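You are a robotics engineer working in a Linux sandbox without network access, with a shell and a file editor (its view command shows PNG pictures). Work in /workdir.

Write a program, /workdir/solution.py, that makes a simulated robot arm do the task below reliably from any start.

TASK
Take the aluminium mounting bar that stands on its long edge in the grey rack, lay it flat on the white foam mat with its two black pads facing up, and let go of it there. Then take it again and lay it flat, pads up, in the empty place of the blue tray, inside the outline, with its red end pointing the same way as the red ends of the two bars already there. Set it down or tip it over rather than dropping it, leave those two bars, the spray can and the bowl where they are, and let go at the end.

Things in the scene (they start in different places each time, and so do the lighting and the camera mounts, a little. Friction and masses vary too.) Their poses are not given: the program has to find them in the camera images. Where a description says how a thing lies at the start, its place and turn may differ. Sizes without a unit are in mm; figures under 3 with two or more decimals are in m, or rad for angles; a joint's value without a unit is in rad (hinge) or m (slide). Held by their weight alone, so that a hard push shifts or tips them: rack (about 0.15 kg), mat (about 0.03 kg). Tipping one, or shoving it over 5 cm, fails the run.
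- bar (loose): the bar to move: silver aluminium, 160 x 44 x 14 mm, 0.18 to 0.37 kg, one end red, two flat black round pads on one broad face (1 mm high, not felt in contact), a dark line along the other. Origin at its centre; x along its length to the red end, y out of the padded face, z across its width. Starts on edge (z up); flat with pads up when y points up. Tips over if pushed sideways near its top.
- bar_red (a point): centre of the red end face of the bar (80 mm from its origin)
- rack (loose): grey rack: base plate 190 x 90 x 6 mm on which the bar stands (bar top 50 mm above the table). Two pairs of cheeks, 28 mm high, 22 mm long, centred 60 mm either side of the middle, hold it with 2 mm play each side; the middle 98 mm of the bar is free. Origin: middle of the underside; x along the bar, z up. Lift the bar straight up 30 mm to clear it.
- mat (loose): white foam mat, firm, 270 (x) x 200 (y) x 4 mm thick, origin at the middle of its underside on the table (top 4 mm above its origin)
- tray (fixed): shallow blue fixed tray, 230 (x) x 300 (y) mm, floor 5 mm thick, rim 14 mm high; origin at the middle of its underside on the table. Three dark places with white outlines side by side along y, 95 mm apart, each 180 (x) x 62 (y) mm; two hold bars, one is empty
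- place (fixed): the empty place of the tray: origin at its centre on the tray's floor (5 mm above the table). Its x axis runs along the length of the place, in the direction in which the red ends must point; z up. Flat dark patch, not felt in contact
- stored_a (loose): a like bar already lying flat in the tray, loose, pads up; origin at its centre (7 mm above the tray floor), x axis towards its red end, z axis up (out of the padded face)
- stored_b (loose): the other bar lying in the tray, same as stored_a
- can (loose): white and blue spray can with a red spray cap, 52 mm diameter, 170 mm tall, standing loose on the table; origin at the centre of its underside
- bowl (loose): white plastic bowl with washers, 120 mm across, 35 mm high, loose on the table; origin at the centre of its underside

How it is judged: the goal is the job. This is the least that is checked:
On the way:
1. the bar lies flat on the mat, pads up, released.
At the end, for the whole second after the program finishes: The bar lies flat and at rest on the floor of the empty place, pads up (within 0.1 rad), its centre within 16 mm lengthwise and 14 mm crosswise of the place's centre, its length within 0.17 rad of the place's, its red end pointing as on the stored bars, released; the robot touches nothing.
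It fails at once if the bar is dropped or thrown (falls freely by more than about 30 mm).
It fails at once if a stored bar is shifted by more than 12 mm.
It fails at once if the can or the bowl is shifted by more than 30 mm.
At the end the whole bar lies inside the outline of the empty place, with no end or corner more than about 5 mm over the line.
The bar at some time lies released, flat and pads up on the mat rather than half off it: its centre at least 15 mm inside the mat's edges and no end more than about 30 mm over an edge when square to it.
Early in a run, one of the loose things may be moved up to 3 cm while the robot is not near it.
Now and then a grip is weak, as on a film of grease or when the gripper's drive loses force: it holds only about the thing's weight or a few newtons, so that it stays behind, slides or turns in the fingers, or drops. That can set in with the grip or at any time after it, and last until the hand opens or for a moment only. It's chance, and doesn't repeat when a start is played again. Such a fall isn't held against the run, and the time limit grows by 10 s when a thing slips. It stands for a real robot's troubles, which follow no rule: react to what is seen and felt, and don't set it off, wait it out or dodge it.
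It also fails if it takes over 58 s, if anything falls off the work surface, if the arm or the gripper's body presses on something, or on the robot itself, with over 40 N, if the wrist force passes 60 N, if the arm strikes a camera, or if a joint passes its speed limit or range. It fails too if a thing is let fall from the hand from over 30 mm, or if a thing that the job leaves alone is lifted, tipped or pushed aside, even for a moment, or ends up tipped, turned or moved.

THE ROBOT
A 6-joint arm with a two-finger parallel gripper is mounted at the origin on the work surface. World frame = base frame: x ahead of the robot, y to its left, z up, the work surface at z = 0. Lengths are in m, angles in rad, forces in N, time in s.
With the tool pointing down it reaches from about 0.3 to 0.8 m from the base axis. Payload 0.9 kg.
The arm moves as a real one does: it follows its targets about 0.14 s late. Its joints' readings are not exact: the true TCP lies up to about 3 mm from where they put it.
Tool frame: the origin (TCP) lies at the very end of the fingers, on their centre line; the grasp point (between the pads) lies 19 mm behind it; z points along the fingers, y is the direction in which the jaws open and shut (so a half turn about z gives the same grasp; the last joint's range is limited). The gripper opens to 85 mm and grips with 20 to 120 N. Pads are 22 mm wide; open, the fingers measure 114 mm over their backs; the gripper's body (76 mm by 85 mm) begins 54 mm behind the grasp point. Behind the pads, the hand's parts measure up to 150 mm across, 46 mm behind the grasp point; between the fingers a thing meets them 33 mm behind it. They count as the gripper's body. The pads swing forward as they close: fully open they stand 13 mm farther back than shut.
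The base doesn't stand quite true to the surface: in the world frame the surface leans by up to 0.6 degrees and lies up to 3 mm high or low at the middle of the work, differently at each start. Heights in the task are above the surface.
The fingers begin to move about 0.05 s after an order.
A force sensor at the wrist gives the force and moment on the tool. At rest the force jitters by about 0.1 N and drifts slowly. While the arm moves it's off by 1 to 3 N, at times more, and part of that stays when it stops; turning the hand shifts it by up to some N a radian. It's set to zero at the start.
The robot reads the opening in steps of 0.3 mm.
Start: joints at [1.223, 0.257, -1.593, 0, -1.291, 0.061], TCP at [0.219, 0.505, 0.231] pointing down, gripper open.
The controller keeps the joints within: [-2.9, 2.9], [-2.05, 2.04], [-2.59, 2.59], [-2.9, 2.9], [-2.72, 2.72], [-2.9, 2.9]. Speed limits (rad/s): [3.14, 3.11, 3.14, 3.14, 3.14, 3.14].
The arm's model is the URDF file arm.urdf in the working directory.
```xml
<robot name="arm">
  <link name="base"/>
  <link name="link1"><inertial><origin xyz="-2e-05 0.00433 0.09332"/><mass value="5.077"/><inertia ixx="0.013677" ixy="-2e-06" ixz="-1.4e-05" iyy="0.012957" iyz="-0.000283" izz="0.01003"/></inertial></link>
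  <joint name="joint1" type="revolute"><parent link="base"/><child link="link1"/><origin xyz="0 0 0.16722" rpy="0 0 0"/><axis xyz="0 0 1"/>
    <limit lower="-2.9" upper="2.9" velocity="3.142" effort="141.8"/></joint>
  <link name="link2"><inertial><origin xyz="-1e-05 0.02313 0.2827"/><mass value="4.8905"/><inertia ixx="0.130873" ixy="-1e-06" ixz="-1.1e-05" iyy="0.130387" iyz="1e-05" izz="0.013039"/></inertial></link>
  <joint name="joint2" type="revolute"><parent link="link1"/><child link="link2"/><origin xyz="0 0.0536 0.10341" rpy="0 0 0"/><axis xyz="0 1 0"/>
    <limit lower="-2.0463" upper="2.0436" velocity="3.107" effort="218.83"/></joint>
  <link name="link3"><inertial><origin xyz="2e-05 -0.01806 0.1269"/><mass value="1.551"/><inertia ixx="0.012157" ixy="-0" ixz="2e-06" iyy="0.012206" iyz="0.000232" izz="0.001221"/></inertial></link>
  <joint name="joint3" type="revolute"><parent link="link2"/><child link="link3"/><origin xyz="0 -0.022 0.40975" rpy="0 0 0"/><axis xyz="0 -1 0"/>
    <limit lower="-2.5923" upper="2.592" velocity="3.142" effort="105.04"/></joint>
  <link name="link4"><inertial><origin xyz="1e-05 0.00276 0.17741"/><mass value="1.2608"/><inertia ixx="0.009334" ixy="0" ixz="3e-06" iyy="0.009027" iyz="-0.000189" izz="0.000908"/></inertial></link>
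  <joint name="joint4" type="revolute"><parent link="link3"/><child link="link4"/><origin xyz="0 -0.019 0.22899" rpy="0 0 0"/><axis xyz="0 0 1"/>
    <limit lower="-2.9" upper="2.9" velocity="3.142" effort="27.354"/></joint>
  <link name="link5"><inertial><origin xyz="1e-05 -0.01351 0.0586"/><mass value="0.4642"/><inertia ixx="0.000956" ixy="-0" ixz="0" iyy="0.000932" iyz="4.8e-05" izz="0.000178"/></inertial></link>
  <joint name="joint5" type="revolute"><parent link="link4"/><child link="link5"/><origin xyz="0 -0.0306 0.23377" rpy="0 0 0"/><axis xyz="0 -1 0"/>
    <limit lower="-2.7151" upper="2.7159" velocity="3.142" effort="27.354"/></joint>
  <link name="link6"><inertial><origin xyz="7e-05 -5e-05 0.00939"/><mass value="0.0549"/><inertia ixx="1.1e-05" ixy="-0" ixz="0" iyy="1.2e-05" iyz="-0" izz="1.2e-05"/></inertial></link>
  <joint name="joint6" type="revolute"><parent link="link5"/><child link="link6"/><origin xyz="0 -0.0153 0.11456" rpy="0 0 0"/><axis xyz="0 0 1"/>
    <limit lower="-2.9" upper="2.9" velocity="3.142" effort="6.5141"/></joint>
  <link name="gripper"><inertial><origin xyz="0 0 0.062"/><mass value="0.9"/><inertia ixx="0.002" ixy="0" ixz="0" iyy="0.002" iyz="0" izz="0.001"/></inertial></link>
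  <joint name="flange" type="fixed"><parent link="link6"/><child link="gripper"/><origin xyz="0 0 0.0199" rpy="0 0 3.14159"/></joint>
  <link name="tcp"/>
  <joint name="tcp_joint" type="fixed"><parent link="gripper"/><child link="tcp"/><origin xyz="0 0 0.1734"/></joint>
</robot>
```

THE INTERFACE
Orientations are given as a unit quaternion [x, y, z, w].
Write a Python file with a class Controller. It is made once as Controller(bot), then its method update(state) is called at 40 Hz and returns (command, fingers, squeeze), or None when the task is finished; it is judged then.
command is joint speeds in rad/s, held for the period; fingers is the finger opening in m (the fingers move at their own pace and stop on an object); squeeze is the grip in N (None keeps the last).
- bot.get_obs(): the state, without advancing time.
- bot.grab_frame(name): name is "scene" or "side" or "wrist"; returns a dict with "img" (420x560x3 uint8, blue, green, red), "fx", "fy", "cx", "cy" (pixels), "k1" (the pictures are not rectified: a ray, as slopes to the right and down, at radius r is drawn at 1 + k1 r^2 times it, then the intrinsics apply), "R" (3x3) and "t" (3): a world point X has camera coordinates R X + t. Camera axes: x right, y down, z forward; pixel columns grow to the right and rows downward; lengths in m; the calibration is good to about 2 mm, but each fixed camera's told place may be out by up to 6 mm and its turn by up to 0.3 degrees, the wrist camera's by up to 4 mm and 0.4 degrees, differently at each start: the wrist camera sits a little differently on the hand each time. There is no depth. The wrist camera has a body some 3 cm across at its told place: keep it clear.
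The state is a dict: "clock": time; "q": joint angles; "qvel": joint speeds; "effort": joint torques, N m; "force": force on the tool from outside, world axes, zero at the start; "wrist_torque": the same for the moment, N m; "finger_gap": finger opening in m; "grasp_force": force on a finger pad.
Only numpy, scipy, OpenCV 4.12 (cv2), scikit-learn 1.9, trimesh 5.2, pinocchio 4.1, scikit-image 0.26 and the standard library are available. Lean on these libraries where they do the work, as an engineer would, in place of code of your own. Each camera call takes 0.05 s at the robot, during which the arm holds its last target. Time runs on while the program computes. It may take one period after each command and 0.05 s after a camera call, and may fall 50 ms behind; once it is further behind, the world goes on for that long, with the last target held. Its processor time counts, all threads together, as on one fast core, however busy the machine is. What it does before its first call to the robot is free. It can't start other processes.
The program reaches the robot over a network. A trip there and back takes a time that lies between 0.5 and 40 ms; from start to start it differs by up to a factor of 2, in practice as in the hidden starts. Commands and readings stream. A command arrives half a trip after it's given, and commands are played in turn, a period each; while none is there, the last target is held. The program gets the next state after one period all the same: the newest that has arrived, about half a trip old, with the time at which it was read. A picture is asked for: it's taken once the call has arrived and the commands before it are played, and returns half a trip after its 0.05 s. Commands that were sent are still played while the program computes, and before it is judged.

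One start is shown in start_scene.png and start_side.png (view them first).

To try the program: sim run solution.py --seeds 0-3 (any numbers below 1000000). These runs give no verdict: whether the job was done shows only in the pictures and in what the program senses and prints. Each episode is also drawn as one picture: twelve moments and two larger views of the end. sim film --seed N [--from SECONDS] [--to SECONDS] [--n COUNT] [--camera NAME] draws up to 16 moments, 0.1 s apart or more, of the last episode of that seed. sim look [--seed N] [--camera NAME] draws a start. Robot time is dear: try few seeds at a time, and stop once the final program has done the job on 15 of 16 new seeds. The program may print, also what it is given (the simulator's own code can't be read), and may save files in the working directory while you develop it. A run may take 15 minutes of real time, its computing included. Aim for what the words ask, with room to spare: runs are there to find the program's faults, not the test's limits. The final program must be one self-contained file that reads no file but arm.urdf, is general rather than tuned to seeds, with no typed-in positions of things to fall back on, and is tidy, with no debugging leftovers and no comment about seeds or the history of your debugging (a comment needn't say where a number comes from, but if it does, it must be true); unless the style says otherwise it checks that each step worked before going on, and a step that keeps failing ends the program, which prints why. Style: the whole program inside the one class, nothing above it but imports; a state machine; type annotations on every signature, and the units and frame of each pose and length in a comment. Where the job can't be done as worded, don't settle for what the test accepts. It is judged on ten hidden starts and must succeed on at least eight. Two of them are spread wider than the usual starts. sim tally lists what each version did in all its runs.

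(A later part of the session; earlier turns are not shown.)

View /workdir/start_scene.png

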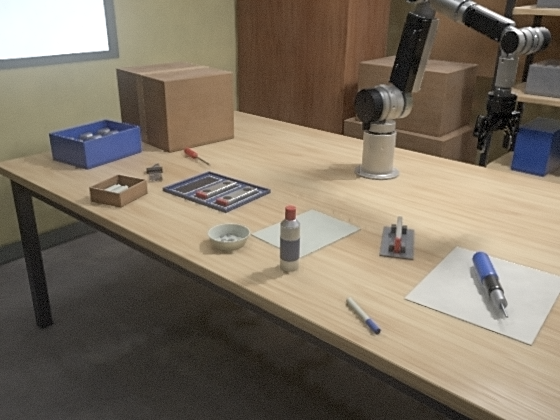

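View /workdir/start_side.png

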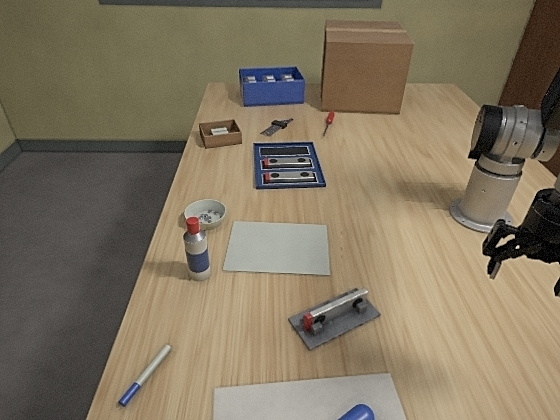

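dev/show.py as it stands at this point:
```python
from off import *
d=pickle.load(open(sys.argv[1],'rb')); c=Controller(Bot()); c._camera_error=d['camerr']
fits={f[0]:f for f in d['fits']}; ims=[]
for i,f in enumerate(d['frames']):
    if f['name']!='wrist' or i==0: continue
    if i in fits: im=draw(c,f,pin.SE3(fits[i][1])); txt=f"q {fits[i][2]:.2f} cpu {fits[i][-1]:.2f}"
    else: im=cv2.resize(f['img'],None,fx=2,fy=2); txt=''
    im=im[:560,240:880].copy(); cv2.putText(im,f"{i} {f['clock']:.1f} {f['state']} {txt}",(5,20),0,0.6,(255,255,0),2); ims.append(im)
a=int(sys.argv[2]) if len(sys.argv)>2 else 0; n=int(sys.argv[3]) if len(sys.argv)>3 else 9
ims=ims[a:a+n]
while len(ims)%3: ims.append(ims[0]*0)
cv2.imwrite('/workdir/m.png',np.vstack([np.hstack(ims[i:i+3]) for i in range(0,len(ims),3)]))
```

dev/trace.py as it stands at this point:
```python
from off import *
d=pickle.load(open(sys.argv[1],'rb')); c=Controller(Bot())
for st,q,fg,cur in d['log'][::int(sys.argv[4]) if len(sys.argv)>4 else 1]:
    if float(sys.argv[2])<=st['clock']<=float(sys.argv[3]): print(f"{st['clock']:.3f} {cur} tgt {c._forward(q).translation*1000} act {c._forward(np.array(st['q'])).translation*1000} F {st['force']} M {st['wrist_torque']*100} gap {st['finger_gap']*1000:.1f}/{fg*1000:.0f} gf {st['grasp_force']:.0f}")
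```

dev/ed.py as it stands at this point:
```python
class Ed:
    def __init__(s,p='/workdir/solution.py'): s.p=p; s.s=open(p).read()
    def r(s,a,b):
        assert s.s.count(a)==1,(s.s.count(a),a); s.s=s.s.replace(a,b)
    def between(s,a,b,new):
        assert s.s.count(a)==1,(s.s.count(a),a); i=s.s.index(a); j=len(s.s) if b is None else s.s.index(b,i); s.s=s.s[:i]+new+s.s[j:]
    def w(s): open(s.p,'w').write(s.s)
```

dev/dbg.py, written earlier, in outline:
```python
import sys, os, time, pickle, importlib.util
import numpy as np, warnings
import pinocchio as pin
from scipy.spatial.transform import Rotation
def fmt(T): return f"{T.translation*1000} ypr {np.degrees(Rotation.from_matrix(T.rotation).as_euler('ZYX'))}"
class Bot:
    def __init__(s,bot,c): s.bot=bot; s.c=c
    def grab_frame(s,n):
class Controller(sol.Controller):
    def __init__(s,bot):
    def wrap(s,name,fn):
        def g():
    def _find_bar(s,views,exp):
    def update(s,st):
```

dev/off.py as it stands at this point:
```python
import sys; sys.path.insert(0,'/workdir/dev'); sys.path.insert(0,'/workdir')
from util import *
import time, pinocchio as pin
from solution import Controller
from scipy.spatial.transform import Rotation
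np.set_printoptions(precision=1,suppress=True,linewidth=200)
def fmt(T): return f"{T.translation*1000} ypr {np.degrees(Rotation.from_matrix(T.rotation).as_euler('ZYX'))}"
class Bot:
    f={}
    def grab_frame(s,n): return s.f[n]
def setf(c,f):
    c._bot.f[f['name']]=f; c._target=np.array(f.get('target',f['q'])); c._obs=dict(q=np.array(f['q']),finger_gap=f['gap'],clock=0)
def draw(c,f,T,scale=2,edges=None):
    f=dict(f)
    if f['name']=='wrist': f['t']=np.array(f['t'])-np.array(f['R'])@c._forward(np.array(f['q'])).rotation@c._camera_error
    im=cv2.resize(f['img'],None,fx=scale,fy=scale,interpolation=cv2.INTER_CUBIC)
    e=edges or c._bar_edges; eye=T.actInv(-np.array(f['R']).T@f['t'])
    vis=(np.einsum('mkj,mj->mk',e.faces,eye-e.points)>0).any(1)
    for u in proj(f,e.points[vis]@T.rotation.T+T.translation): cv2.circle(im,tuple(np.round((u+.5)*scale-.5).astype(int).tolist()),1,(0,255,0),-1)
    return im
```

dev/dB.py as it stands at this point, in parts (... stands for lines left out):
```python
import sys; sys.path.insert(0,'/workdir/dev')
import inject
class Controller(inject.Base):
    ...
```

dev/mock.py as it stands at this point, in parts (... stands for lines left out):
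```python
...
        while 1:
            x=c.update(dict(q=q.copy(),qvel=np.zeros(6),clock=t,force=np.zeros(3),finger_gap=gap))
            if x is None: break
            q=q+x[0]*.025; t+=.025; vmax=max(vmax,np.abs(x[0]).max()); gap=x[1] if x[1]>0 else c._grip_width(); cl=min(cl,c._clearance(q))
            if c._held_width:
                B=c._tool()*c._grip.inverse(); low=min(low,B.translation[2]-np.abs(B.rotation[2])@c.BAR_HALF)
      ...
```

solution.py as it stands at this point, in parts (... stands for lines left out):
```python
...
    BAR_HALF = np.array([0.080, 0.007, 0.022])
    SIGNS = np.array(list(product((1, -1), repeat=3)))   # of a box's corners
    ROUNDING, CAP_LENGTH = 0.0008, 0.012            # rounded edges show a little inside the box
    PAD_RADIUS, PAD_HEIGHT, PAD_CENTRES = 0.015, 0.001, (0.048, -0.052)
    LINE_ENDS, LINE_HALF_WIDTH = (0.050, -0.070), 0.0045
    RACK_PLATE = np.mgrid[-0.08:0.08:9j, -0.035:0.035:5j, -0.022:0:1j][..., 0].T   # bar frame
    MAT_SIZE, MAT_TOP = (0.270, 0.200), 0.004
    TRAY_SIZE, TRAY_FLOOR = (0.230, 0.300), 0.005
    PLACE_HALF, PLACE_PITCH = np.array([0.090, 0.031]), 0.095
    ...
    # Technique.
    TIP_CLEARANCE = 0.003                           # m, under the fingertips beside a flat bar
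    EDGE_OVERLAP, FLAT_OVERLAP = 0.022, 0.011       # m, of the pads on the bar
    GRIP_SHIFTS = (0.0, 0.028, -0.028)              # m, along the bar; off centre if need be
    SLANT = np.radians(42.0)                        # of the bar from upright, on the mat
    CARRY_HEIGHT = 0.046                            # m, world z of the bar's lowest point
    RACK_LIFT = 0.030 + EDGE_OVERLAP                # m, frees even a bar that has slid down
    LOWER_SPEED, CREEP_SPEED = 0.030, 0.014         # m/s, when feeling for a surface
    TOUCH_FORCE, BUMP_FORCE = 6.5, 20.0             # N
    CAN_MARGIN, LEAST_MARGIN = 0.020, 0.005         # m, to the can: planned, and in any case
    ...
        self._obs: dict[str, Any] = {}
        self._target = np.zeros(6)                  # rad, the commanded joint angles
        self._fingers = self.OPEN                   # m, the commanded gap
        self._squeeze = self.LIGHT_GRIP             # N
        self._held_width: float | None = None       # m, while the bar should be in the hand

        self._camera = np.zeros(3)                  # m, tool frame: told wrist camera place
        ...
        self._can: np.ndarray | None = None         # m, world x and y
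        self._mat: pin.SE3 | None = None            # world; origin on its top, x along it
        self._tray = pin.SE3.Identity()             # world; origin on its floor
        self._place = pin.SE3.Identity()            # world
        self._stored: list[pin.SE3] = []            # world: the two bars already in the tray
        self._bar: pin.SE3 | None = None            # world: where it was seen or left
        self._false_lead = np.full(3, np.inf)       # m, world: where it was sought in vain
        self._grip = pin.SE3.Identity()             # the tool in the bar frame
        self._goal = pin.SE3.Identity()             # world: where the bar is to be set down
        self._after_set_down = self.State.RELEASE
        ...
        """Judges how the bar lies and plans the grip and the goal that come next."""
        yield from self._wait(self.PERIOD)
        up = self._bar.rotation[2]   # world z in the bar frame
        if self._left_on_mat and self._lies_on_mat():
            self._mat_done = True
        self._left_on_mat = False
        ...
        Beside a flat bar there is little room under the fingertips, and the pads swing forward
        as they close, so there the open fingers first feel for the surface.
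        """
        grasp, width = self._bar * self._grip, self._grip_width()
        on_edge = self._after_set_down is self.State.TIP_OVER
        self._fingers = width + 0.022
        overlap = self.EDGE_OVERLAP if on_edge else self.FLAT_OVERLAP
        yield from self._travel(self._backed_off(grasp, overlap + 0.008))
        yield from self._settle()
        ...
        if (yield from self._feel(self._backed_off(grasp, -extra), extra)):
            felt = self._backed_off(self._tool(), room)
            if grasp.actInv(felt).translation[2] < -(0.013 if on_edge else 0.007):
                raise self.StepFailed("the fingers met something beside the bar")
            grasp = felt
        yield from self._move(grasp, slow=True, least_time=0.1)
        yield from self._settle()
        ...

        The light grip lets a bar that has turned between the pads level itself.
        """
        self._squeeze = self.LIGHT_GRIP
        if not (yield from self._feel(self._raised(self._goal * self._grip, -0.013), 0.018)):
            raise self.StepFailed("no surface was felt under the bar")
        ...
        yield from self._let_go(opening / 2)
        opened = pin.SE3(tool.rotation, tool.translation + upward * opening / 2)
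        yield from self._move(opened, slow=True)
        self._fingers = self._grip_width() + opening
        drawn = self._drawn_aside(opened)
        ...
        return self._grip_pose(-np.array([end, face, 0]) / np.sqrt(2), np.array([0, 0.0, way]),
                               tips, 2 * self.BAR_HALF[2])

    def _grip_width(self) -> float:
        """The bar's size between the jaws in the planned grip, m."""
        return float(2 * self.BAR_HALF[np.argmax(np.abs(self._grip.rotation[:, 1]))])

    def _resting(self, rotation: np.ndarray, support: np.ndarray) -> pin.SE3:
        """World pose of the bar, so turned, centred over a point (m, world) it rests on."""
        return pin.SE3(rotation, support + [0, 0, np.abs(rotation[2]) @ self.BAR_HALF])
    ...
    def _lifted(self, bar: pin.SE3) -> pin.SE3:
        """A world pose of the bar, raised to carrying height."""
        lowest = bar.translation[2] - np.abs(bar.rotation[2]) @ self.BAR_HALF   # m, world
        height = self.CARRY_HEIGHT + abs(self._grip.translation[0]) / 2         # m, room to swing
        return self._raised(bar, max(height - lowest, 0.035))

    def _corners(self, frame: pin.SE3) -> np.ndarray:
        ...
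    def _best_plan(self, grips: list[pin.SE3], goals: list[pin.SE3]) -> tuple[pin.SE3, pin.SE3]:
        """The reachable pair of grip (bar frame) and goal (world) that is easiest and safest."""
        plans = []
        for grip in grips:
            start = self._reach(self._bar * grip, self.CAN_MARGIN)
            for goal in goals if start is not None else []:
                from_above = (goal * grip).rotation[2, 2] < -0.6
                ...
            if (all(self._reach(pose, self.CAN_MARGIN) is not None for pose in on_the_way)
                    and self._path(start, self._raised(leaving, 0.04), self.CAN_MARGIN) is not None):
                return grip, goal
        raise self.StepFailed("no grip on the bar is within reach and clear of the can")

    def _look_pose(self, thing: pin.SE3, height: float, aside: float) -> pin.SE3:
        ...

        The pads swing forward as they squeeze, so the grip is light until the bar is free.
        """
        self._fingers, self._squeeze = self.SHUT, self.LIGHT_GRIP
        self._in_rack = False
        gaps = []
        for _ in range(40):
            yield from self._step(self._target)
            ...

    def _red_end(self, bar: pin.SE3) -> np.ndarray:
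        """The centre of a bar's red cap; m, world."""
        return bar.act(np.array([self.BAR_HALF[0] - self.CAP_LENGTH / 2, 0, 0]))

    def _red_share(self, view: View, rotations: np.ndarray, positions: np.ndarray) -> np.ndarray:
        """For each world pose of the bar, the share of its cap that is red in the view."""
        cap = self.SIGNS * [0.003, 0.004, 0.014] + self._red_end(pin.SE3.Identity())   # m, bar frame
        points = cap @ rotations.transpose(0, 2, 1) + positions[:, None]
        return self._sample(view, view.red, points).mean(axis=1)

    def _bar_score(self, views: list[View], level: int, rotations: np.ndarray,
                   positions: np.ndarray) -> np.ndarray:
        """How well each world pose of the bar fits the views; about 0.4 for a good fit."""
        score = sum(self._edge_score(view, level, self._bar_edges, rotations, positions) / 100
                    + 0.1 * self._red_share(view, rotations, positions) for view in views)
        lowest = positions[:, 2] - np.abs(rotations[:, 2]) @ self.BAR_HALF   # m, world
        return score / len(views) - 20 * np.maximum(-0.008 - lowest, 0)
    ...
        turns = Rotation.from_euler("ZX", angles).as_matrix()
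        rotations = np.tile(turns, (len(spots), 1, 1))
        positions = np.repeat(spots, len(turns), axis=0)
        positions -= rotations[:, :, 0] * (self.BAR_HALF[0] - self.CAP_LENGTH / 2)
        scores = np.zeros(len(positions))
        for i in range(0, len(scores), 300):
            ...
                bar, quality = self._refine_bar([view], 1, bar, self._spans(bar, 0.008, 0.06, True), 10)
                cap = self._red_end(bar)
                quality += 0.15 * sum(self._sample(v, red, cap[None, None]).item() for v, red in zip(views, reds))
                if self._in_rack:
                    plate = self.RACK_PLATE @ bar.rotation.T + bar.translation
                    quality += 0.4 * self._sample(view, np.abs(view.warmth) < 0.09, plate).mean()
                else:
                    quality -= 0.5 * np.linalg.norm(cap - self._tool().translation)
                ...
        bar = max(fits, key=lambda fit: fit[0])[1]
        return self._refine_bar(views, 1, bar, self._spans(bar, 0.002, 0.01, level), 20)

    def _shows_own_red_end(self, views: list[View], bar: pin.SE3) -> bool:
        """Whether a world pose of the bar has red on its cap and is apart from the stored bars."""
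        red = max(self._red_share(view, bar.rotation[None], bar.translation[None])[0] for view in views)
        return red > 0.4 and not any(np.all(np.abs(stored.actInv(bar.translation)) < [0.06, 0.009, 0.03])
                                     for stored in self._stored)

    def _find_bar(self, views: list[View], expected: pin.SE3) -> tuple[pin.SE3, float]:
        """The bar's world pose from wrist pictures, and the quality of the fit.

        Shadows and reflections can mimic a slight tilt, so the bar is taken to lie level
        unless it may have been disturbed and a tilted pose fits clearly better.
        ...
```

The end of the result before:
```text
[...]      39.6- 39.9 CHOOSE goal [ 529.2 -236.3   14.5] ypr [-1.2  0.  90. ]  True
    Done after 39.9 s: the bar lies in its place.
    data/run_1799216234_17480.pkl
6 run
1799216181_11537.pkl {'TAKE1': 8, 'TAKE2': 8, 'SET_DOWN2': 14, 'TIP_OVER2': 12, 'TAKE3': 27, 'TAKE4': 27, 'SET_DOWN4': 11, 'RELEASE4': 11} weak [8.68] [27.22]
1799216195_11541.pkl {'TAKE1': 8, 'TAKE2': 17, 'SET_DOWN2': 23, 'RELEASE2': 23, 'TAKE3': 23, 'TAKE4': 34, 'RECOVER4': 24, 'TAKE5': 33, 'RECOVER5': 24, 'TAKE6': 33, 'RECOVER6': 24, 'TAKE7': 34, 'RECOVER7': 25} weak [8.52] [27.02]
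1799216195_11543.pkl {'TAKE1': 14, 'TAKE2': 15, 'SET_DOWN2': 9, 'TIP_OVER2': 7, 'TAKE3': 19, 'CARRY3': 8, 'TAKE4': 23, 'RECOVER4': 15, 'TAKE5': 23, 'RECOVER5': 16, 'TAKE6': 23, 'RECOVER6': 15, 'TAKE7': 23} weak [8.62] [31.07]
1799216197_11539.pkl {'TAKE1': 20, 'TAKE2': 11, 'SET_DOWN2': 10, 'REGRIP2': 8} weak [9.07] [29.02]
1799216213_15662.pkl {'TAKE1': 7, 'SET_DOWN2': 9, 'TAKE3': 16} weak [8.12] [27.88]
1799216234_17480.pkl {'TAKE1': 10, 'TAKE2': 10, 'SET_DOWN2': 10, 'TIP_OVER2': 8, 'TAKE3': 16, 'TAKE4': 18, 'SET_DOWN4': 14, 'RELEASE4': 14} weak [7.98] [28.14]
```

```bash
cd /workdir; python dev/show.py data/run_1799216195_11543.pkl 3 9; cp m.png m1.png; python dev/show.py data/run_1799216197_11539.pkl 3 6; cp m.png m2.png;  python dev/show.py data/run_1799216195_11541.pkl 7 3; cp m.png m3.png;  python dev/trace.py data/run_1799216181_11537.pkl 24.2 26.8 3 | cut -c1-160; sim film --seed 7 --from 8.8 --to 10.3 --n 12 --camera side
```

View /workdir/m1.png

View /workdir/m2.png

View /workdir/m3.png

```text
24.217 TAKE tgt [469.1  46.6  16.2] act [469.5  47.   21.6] F [-0.4  0.7 -0. ] M [ 0.5 -0.3 -1.5] gap 65.9/66 gf 0
24.292 TAKE tgt [469.1  46.6  14. ] act [470.7  47.   21.2] F [-0.   0.8  0.3] M [ 0.  -0.1 -0.7] gap 65.9/66 gf 0
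24.367 TAKE tgt [469.1  46.6  11.7] act [471.1  47.   19.3] F [-0.6  1.1 -0. ] M [-0.6 -0.3 -0.2] gap 65.9/66 gf 0
24.442 TAKE tgt [469.1  46.6   9.5] act [471.2  46.9  16.7] F [ 0.1  1.  -0.2] M [-0.4  0.6  0. ] gap 65.9/66 gf 0
24.517 TAKE tgt [469.1  46.6   7.2] act [471.3  46.9  14. ] F [0.  0.7 0.3] M [-0.2 -0.5 -1.1] gap 65.9/66 gf 0
24.592 TAKE tgt [469.1  46.6   5. ] act [471.5  47.   11.6] F [-0.2  0.8 -0.1] M [ 0.6  0.3 -0.7] gap 65.9/66 gf 0
24.667 TAKE tgt [469.1  46.6   3.2] act [471.8  47.    9.3] F [ 0.3  0.7 -0.3] M [-0.5 -0.9 -0.8] gap 65.9/66 gf 0
24.742 TAKE tgt [469.1  46.6   2.2] act [471.5  47.    6.8] F [-0.5  0.7 -0.6] M [ 0.  -1.  -1.9] gap 65.9/66 gf 0
24.817 TAKE tgt [469.1  46.6   1.1] act [470.7  46.8   4.6] F [-0.3  0.5  0.2] M [-0.3  0.1 -1.1] gap 65.9/66 gf 0
24.892 TAKE tgt [469.1  46.6   0.1] act [470.3  46.8   3.1] F [0.1 0.7 0.1] M [-0.3  0.9 -0.6] gap 65.9/66 gf 0
24.967 TAKE tgt [469.1  46.6  -1. ] act [470.2  46.7   2. ] F [0.2 0.9 0. ] M [-0.  -0.7 -0.2] gap 65.9/66 gf 0
25.042 TAKE tgt [469.1  46.6  -2. ] act [470.1  46.7   0.9] F [0.3 1.  0. ] M [-0.1  0.2 -0.9] gap 65.9/66 gf 0
25.117 TAKE tgt [469.1  46.6  -3.1] act [470.   46.7  -0.2] F [-0.1  0.6 -0.1] M [ 0.8  0.2 -0.3] gap 65.9/66 gf 0
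25.192 TAKE tgt [469.1  46.6  -4.1] act [469.9  46.7  -1.3] F [-0.2  0.7  1.5] M [ 8.5  0.3 -1.9] gap 65.9/66 gf 1
25.267 TAKE tgt [470.   46.7  -1. ] act [469.9  46.7  -1.4] F [-5.2  1.3 26.4] M [28.8 97.1 -2.4] gap 65.9/66 gf 13
25.342 TAKE tgt [470.   46.7  -1. ] act [469.9  46.7  -1.4] F [-5.2  1.3 26.5] M [29.4 96.8 -3.5] gap 65.9/66 gf 13
25.417 TAKE tgt [470.   46.7  -0.2] act [469.9  46.7  -1.4] F [-5.3  1.2 26.5] M [29.2 96.5 -2. ] gap 65.9/66 gf 13
25.492 TAKE tgt [470.   46.7   4.6] act [469.9  46.7  -1.4] F [-5.2  1.3 26.5] M [28.7 96.5 -2.8] gap 65.9/66 gf 13
25.567 TAKE tgt [470.   46.7   6.8] act [469.9  46.7  -1.2] F [ 0.5  0.5 -0.2] M [ 0.  -4.6 -0.9] gap 65.9/66 gf 0
25.642 TAKE tgt [470.   46.7   6.8] act [468.8  46.5   0.5] F [0.1 0.8 0. ] M [-0.2  0.2 -0.4] gap 65.9/66 gf 0
25.717 TAKE tgt [470.   46.7   6.8] act [468.5  46.4   3. ] F [0.  0.6 0.1] M [-1.  -0.1 -0.9] gap 65.9/66 gf 0
25.792 TAKE tgt [470.   46.7   6.8] act [468.7  46.5   4.5] F [-0.3  0.7 -0. ] M [ 0.4 -1.  -0. ] gap 65.9/66 gf 0
25.867 TAKE tgt [470.   46.7   6.8] act [468.7  46.5   5.2] F [-0.2  0.7 -0.1] M [-1.2 -0.5 -1.6] gap 65.9/0 gf 0
25.942 TAKE tgt [470.   46.7   6.8] act [468.8  46.5   5.6] F [-0.1  0.9 -0.2] M [ 0.6 -1.1 -1.3] gap 64.5/0 gf 0
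26.017 TAKE tgt [470.   46.7   6.8] act [469.4  46.6   6.1] F [-0.1  0.7  0. ] M [ 0.1 -0.8 -1. ] gap 54.1/0 gf 0
26.092 TAKE tgt [470.   46.7   6.8] act [469.8  46.6   6.6] F [-6.6  1.3 17.3] M [ 2.7 95.5  3.1] gap 43.4/0 gf 25
26.167 TAKE tgt [470.   46.7   6.8] act [470.   46.7   6.7] F [-0.8  0.8 -2.2] M [ 0.6  3.5 -0.1] gap 43.4/0 gf 25
26.242 TAKE tgt [470.   46.7   8.3] act [470.   46.7   6.8] F [-0.2  0.8 -1.9] M [ 0.  -2.2 -0.2] gap 43.4/0 gf 25
26.317 TAKE tgt [470.   46.7   9.8] act [470.   46.7   6.8] F [-0.1  0.8 -2.2] M [ 0.4 -1.9 -0.5] gap 43.4/0 gf 25
26.392 TAKE tgt [470.   46.7  11.3] act [469.8  46.7   7.9] F [ 0.   0.6 -1.7] M [-0.6  1.1 -1.7] gap 42.0/0 gf 76
26.467 TAKE tgt [470.   46.7  18.6] act [470.3  46.7   9.6] F [-0.   0.7 -2. ] M [-0.6 -1.8 -1.1] gap 42.0/0 gf 76
26.542 TAKE tgt [470.   46.7  30.2] act [470.1  46.7  12. ] F [-0.3  1.1 -2.6] M [ 0.2 -1.8 -0.9] gap 42.0/0 gf 76
26.617 TAKE tgt [470.   46.7  40.8] act [469.5  46.6  18. ] F [-0.2  1.2 -3.2] M [-0.6  1.  -1.1] gap 42.0/0 gf 76
26.692 TAKE tgt [470.   46.7  46. ] act [469.8  46.7  28.3] F [-0.1  1.5 -1.6] M [-0.1  0.2 -0.6] gap 42.0/0 gf 76
26.767 CARRY tgt [470.   46.7  46.5] act [471.1  46.9  39.3] F [-0.5  0.7 -0.3] M [-0.1  0.4 -0.7] gap 43.4/0 gf 27
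picture: /workdir/pics/part_2_7.png
```

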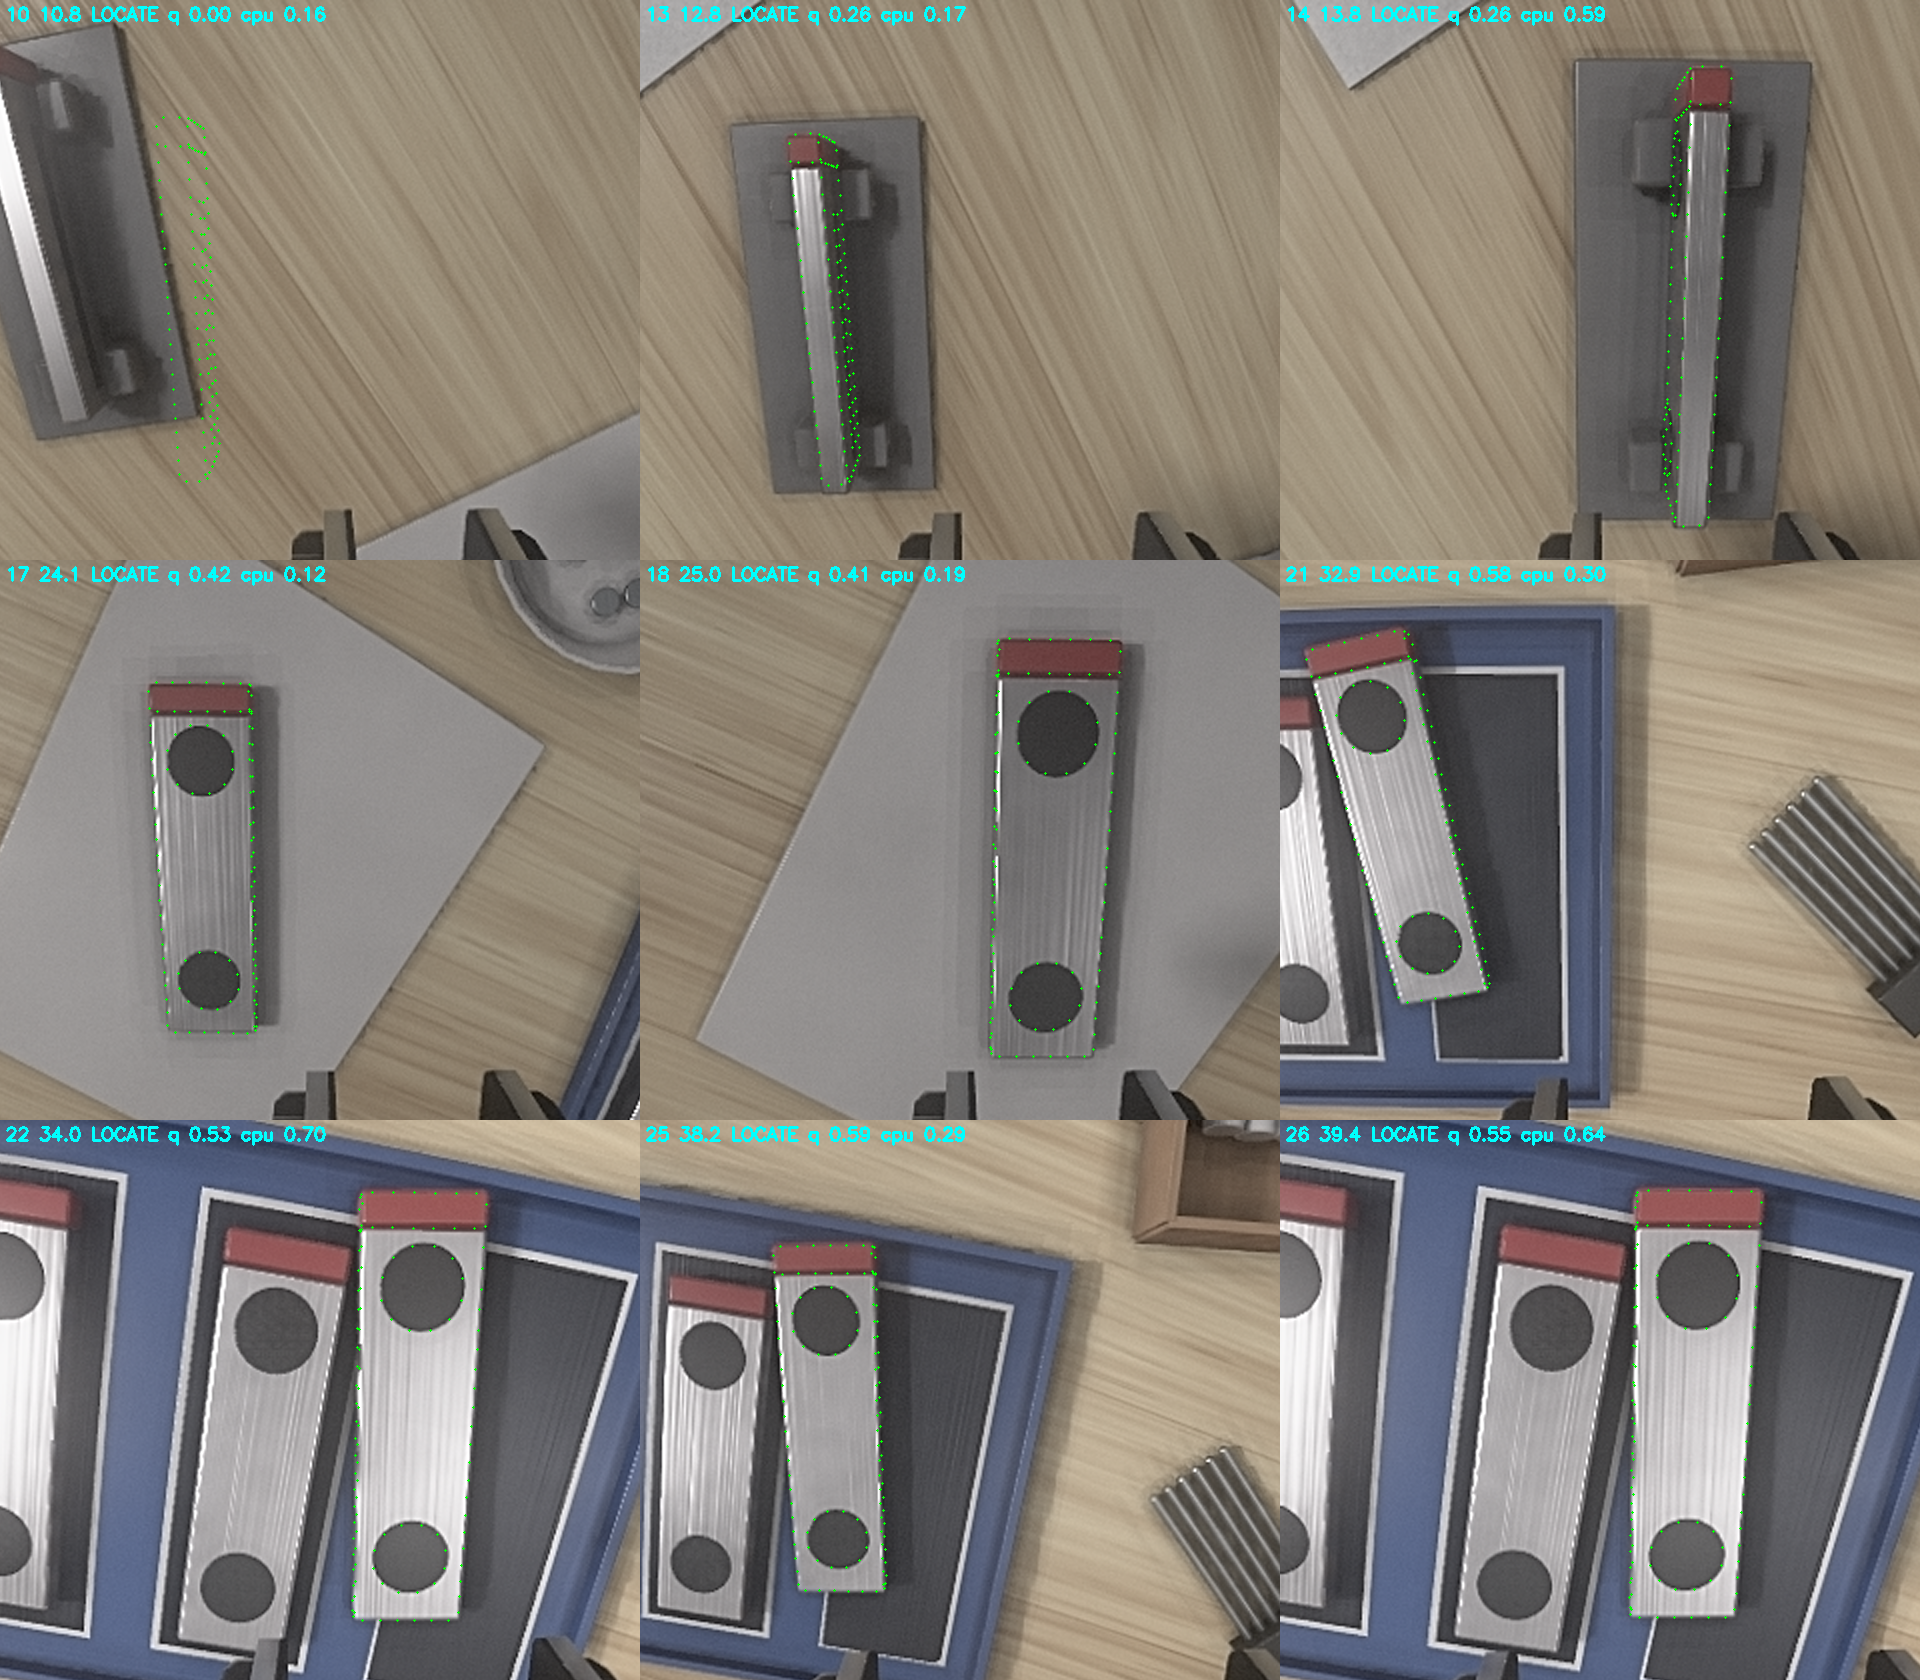

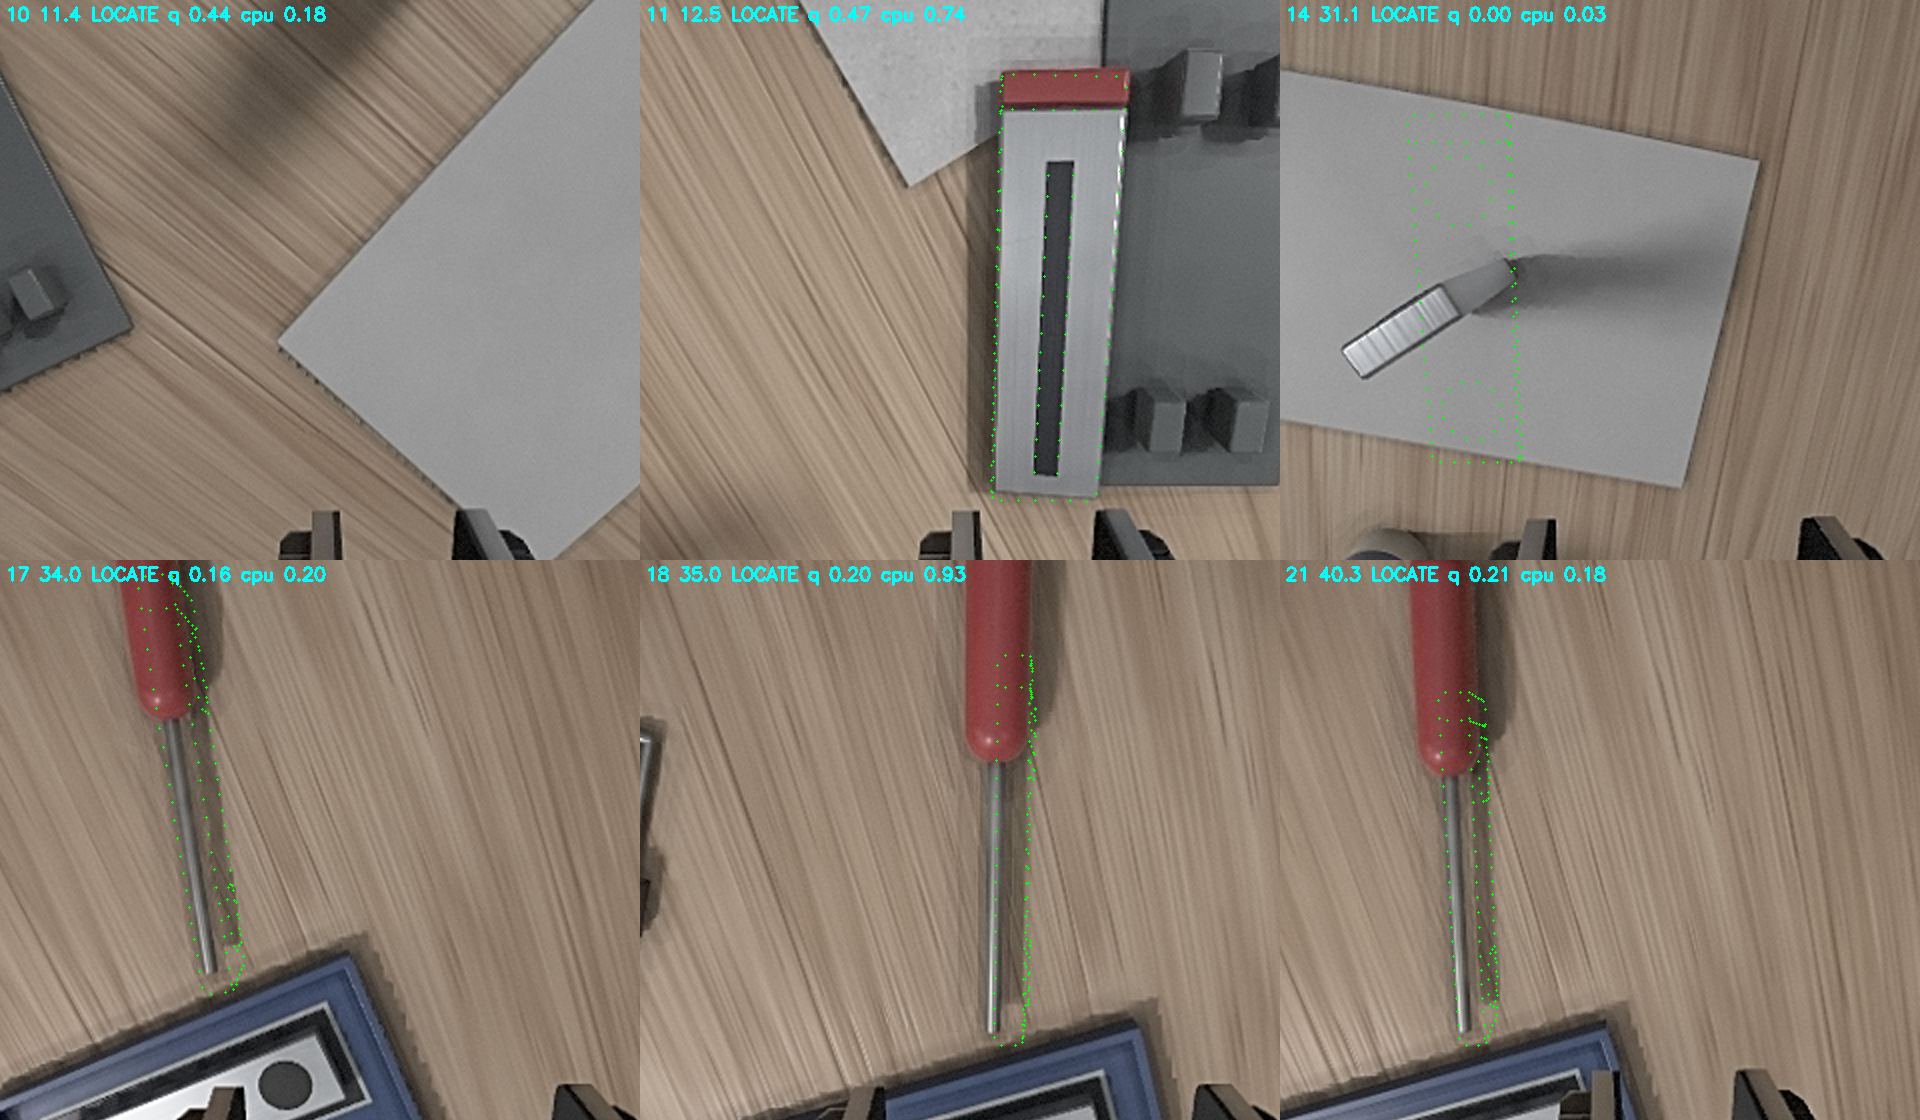

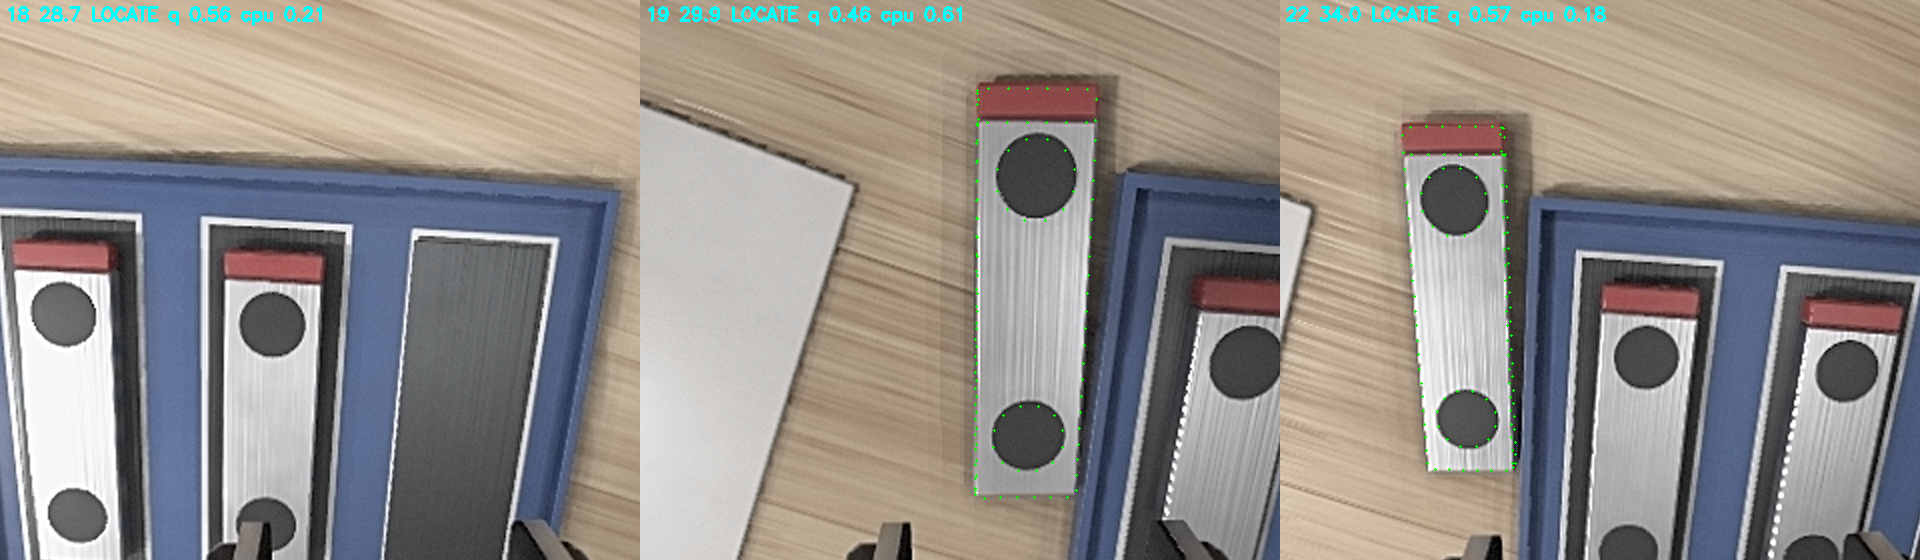

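```bash
cd /workdir; cat > dev/e12.py <<'E'
from ed import *
e=Ed()
e.r("GRIP_SHIFTS = (0.0, 0.028, -0.028)              # m, along the bar; off centre if need be","GRIP_SHIFTS = np.linspace(-0.066, 0.066, 7)     # m, along the bar; off centre only if need be")
e.r("        self._fingers = width + 0.022\n","        self._fingers = self._free_opening(self._grip)\n")
e.r("""                raise self.StepFailed("the fingers met something beside the bar")
""","""                self._blocked.append(grasp.translation)
                raise self.StepFailed("the fingers met something beside the bar")
""")
e.r("grasp, width = self._bar * self._grip, self._grip_width()","grasp, width = self._bar * self._grip, self._width(self._grip)")
e.s=e.s.replace("self._grip_width()","self._width(self._grip)")
e.between("    def _grip_width","    def _resting",'''    def _width(self, grip: pin.SE3) -> float:
        """The bar's size between the jaws (m) in a grip (bar frame)."""
        return float(2 * self.BAR_HALF[np.argmax(np.abs(grip.rotation[:, 1]))])

    def _light_squeeze(self) -> float:
        """The least squeeze (N) that holds the bar level, which is more off centre."""
        return self.LIGHT_GRIP + 450 * abs(self._grip.translation[0])

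    def _obstacles(self) -> list[tuple[pin.SE3, np.ndarray]]:
        """Stored bars, tray rim and rack cheeks as boxes: world pose and half size (m)."""
        boxes = [(bar, self.BAR_HALF) for bar in self._stored]
        for frame, parts in ((self._tray, self.RIM), (self._rack, self.CHEEKS)):
            boxes += [(pin.SE3(frame.rotation, frame.act(part[:3])), part[3:]) for part in parts]
        return boxes

    def _free_opening(self, grip: pin.SE3) -> float:
        """The widest useful gap (m) that fits between the things round the bar; 0 if none does."""
        tool, width = self._bar * grip, self._width(grip)
        if any(np.linalg.norm(tool.translation - spot) < 0.012 for spot in self._blocked):
            return 0.0
        obstacles = self._obstacles()
        for gap in width + np.array([0.022, 0.016, 0.010]):
            # Points (m, tool frame) in the room that the fingertips and their backs sweep.
            fingers = np.array([(x, side * y, -self._setback(width) - back)
                                for back, thickness in ((0.002, 0.009), (0.016, 0.016))
                                for y in np.linspace(width / 2, gap / 2 + thickness, 8)
                                for x, side in product((-0.013, 0, 0.013), (1, -1))])
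            points = fingers @ tool.rotation.T + tool.translation
            if not any(np.any(np.all(np.abs((points - box.translation) @ box.rotation) < half, axis=1))
                       for box, half in obstacles):
                return float(gap)
        return 0.0

''')
e.r("""        for grip in grips:
            start =""","""        for grip in filter(self._free_opening, grips):
            start =""")
e.r("no grip on the bar is within reach and clear of the can","no grip on the bar is within reach and clear of the other things")
e.r("        self._squeeze = self.LIGHT_GRIP\n","        self._squeeze = self._light_squeeze()\n")
e.r("self.SHUT, self.LIGHT_GRIP\n","self.SHUT, self._light_squeeze()\n")
e.r("    MAT_SIZE, MAT_TOP","""    # Boxes as centre and half size: the cheeks about the racked bar, the rim about the tray's floor.
    CHEEKS = np.array([[x, y, -0.008, 0.011, 0.006, 0.014] for x, y in product((0.06, -0.06), (0.015, -0.015))])
    RIM = np.array([[0.1125, 0, 0, 0.0025, 0.15, 0.009], [-0.1125, 0, 0, 0.0025, 0.15, 0.009],
                    [0, 0.1475, 0, 0.115, 0.0025, 0.009], [0, -0.1475, 0, 0.115, 0.0025, 0.009]])
    MAT_SIZE, MAT_TOP""")
e.r("        self._place = pin.SE3.Identity() ","        self._rack = pin.SE3.Identity()             # world: the bar's pose in the rack\n        self._place = pin.SE3.Identity() ")
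e.r("        self._grip = pin.SE3.Identity()  ","        self._blocked: list[np.ndarray] = []        # m, world: grips the fingers could not reach\n        self._grip = pin.SE3.Identity()  ")
e.r("        if self._left_on_mat and self._lies_on_mat():","        if self._in_rack:\n            self._rack = self._bar\n        if self._left_on_mat and self._lies_on_mat():")
e.r("""        self._in_rack = False
""","""        self._in_rack, self._blocked = False, []
""")
e.between("    def _red_share","    def _bar_score",'''    def _red_share(self, view: View, rotations: np.ndarray, positions: np.ndarray, x: float) -> np.ndarray:
        """For each world pose of the bar, how red a slice across it at `x` (m) is in the view."""
        points = (self.SIGNS * [0.003, 0.004, 0.014] + [x, 0, 0]) @ rotations.transpose(0, 2, 1)
        return self._sample(view, view.red, points + positions[:, None]).mean(axis=1)

''')
e.r("self._red_share(view, rotations, positions) for","self._red_share(view, rotations, positions, self.CAP_X) for")
e.between("    def _shows_own_red_end","    def _find_bar(self",'''    def _shows_own_red_end(self, views: list[View], bar: pin.SE3) -> bool:
        """Whether a world pose of the bar is red at its cap only, and apart from the stored bars."""
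        before, cap, beyond = (max(self._red_share(view, bar.rotation[None], bar.translation[None], x)[0]
                                   for view in views) for x in self.CAP_X + np.array([-0.025, 0, 0.025]))
        stored = any(np.all(np.abs(other.actInv(bar.translation)) < [0.06, 0.009, 0.03])
                     for other in self._stored)
        return cap > 0.3 and max(before, beyond) < 0.3 and not stored

''')
e.r("return bar.act(np.array([self.BAR_HALF[0] - self.CAP_LENGTH / 2, 0, 0]))","return bar.act(np.array([self.CAP_X, 0, 0]))")
e.r("rotations[:, :, 0] * (self.BAR_HALF[0] - self.CAP_LENGTH / 2)","rotations[:, :, 0] * self.CAP_X")
e.r("    PAD_RADIUS, PAD_H","    CAP_X = BAR_HALF[0] - CAP_LENGTH / 2\n    PAD_RADIUS, PAD_H")
e.r("        height = self.CARRY_HEIGHT + abs(self._grip.translation[0]) / 2         # m, room to swing\n","        height = self.CARRY_HEIGHT + 0.03 * (abs(self._grip.rotation[0, 2]) > 0.5)   # m; an end grip swings it\n")
e.r("LOWER_SPEED, CREEP_SPEED = 0.030, 0.014","LOWER_SPEED, CREEP_SPEED = 0.030, 0.012")
e.w()
E
python dev/e12.py; sed -i 's/c._grip_width()/c._width(c._grip)/' dev/mock.py
cat > dev/swing.py <<'E'
import sys; sys.path.insert(0,'/workdir/dev')
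import dbg, numpy as np, pinocchio as pin
class Controller(dbg.Controller):
    CREEP_SPEED=0.006; TOUCH_FORCE=3
    def _state_read_tray(s):
        R=np.diag([1.,-1,-1]); p=s._mat.translation.copy(); p[2]=0.014
        for g in (.066,.054,.044,.0):
            s._fingers=g
            yield from s._move(pin.SE3(R,p+[0,0,0.0])); yield from s._wait(.5)
            yield from s._feel(pin.SE3(R,p-[0,0,0.025]),0.025)
            print(g,(s._forward(np.array(s._obs['q'])).translation*1000).round(2),s._obs['force'],s._setback(g))
            p[2]=s._tool().translation[2]+0.008
            yield from s._move(pin.SE3(R,p))
        return s.State.DONE
E
sim run dev/swing.py --seeds 8 | cut -c1-150
cat > dev/t11.py <<'E'
from off import *
for p,k in (('data/run_1799216195_11543.pkl',-1),('data/run_1799216195_11541.pkl',-1),('data/run_1799216197_11539.pkl',3),('data/run_1799216197_11539.pkl',-1),('data/run_1799216195_11543.pkl',2)):
    d=pickle.load(open(p,'rb')); c=Controller(Bot()); fr=d['frames']
    for f in (fr[1],fr[2],fr[0]): setf(c,f)
    g=c._state_survey(); c._obs['qvel']=np.zeros(6)
    for _ in g: pass
    setf(c,fr[3]); c._read_tray(c._look('wrist')); c._rack=pin.SE3(d['fits'][1][1]); ft=d['fits'][k]; c._bar=pin.SE3(ft[1])
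    face=np.sign(c._bar.rotation[2,1]) or 1
    print(fmt(c._bar),[round(c._free_opening(c._flat_grip(face,1,x))*1000) for x in c.GRIP_SHIFTS])
    c._in_rack=False; c._disturbed=True; v=[]
    for i in range(ft[4]): setf(c,fr[ft[0]-i]); v.append(c._hide_other_reds(c._look('wrist')))
    b,q=c._find_bar(v,pin.SE3(ft[3])); print('   refit',fmt(b),q)
E
python dev/t11.py
```

```text
seed 8: ran (14.29 s, 0.21 s of it while the program computed)
  peaks (forces smoothed over 0.04 s; joint_speed as a share of its limit): {'wrist_N': 12.47, 'joint_speed': 0.59}
  printed:
      0.0-  0.0 SURVEY camerr [2.1 1.6 1.5] mat [450.  45.   4.] ypr [-5.  0.  0.] can [744.4 186.5] tray [ 580. -325.    5.] ypr [-5.  0.  0.]
    0.066 [450.6  45.1  -1.3] [-2.   1.2 11.7] 0.007351233650774364
    0.054 [451.4  45.2   1.5] [-2.7  1.9 12.1] 0.004416732699460371
    0.044 [451.6  45.2   3.3] [-2.1  1.9 11.9] 0.0025941179650582277
    0.0 [451.2  45.2   5.3] [-3.7  0.6 11.2] 0.0002197217336864371
      0.0- 13.0 READ_TRAY place [0. 0. 0.] ypr [0. 0. 0.]
    Done after 13.0 s: the bar lies in its place.
    data/run_1799216332_23136.pkl
seed 8 drawn, picture: /workdir/pics/film_35_8.png
1 run
[ 613.  -362.1   13.2] ypr [20.4  0.  90. ] [66, 60, 54, 0, 0, 0, 0]
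   refit [ 613.  -362.1   13.2] ypr [20.4  0.  90. ] 0.5506012952199137
[564.5 -47.4   8.2] ypr [19.2  0.  90. ] [0, 0, 0, 0, 0, 0, 66]
   refit [564.5 -47.4   8.2] ypr [19.2  0.  90. ] 0.5237309562171664
[422.3 447.6  15.4] ypr [ 64.4   0.  -90. ] [0, 0, 66, 66, 66, 66, 0]
   refit [422.3 447.6  15.4] ypr [ 64.4   0.  -90. ] 0.468906254727281
[ 382.9 -593.2   18.1] ypr [-104.5    0.8  172.7] [66, 66, 66, 66, 66, 66, 66]
   refit [ 381.2 -592.1   14. ] ypr [-104.7    0.  -180. ] 0.0
[512.5 320.   25.6] ypr [56.4  0.   0. ] [66, 66, 66, 66, 66, 66, 66]
   refit [512.5 320.   25.6] ypr [56.4  0.   0. ] 0.0
```

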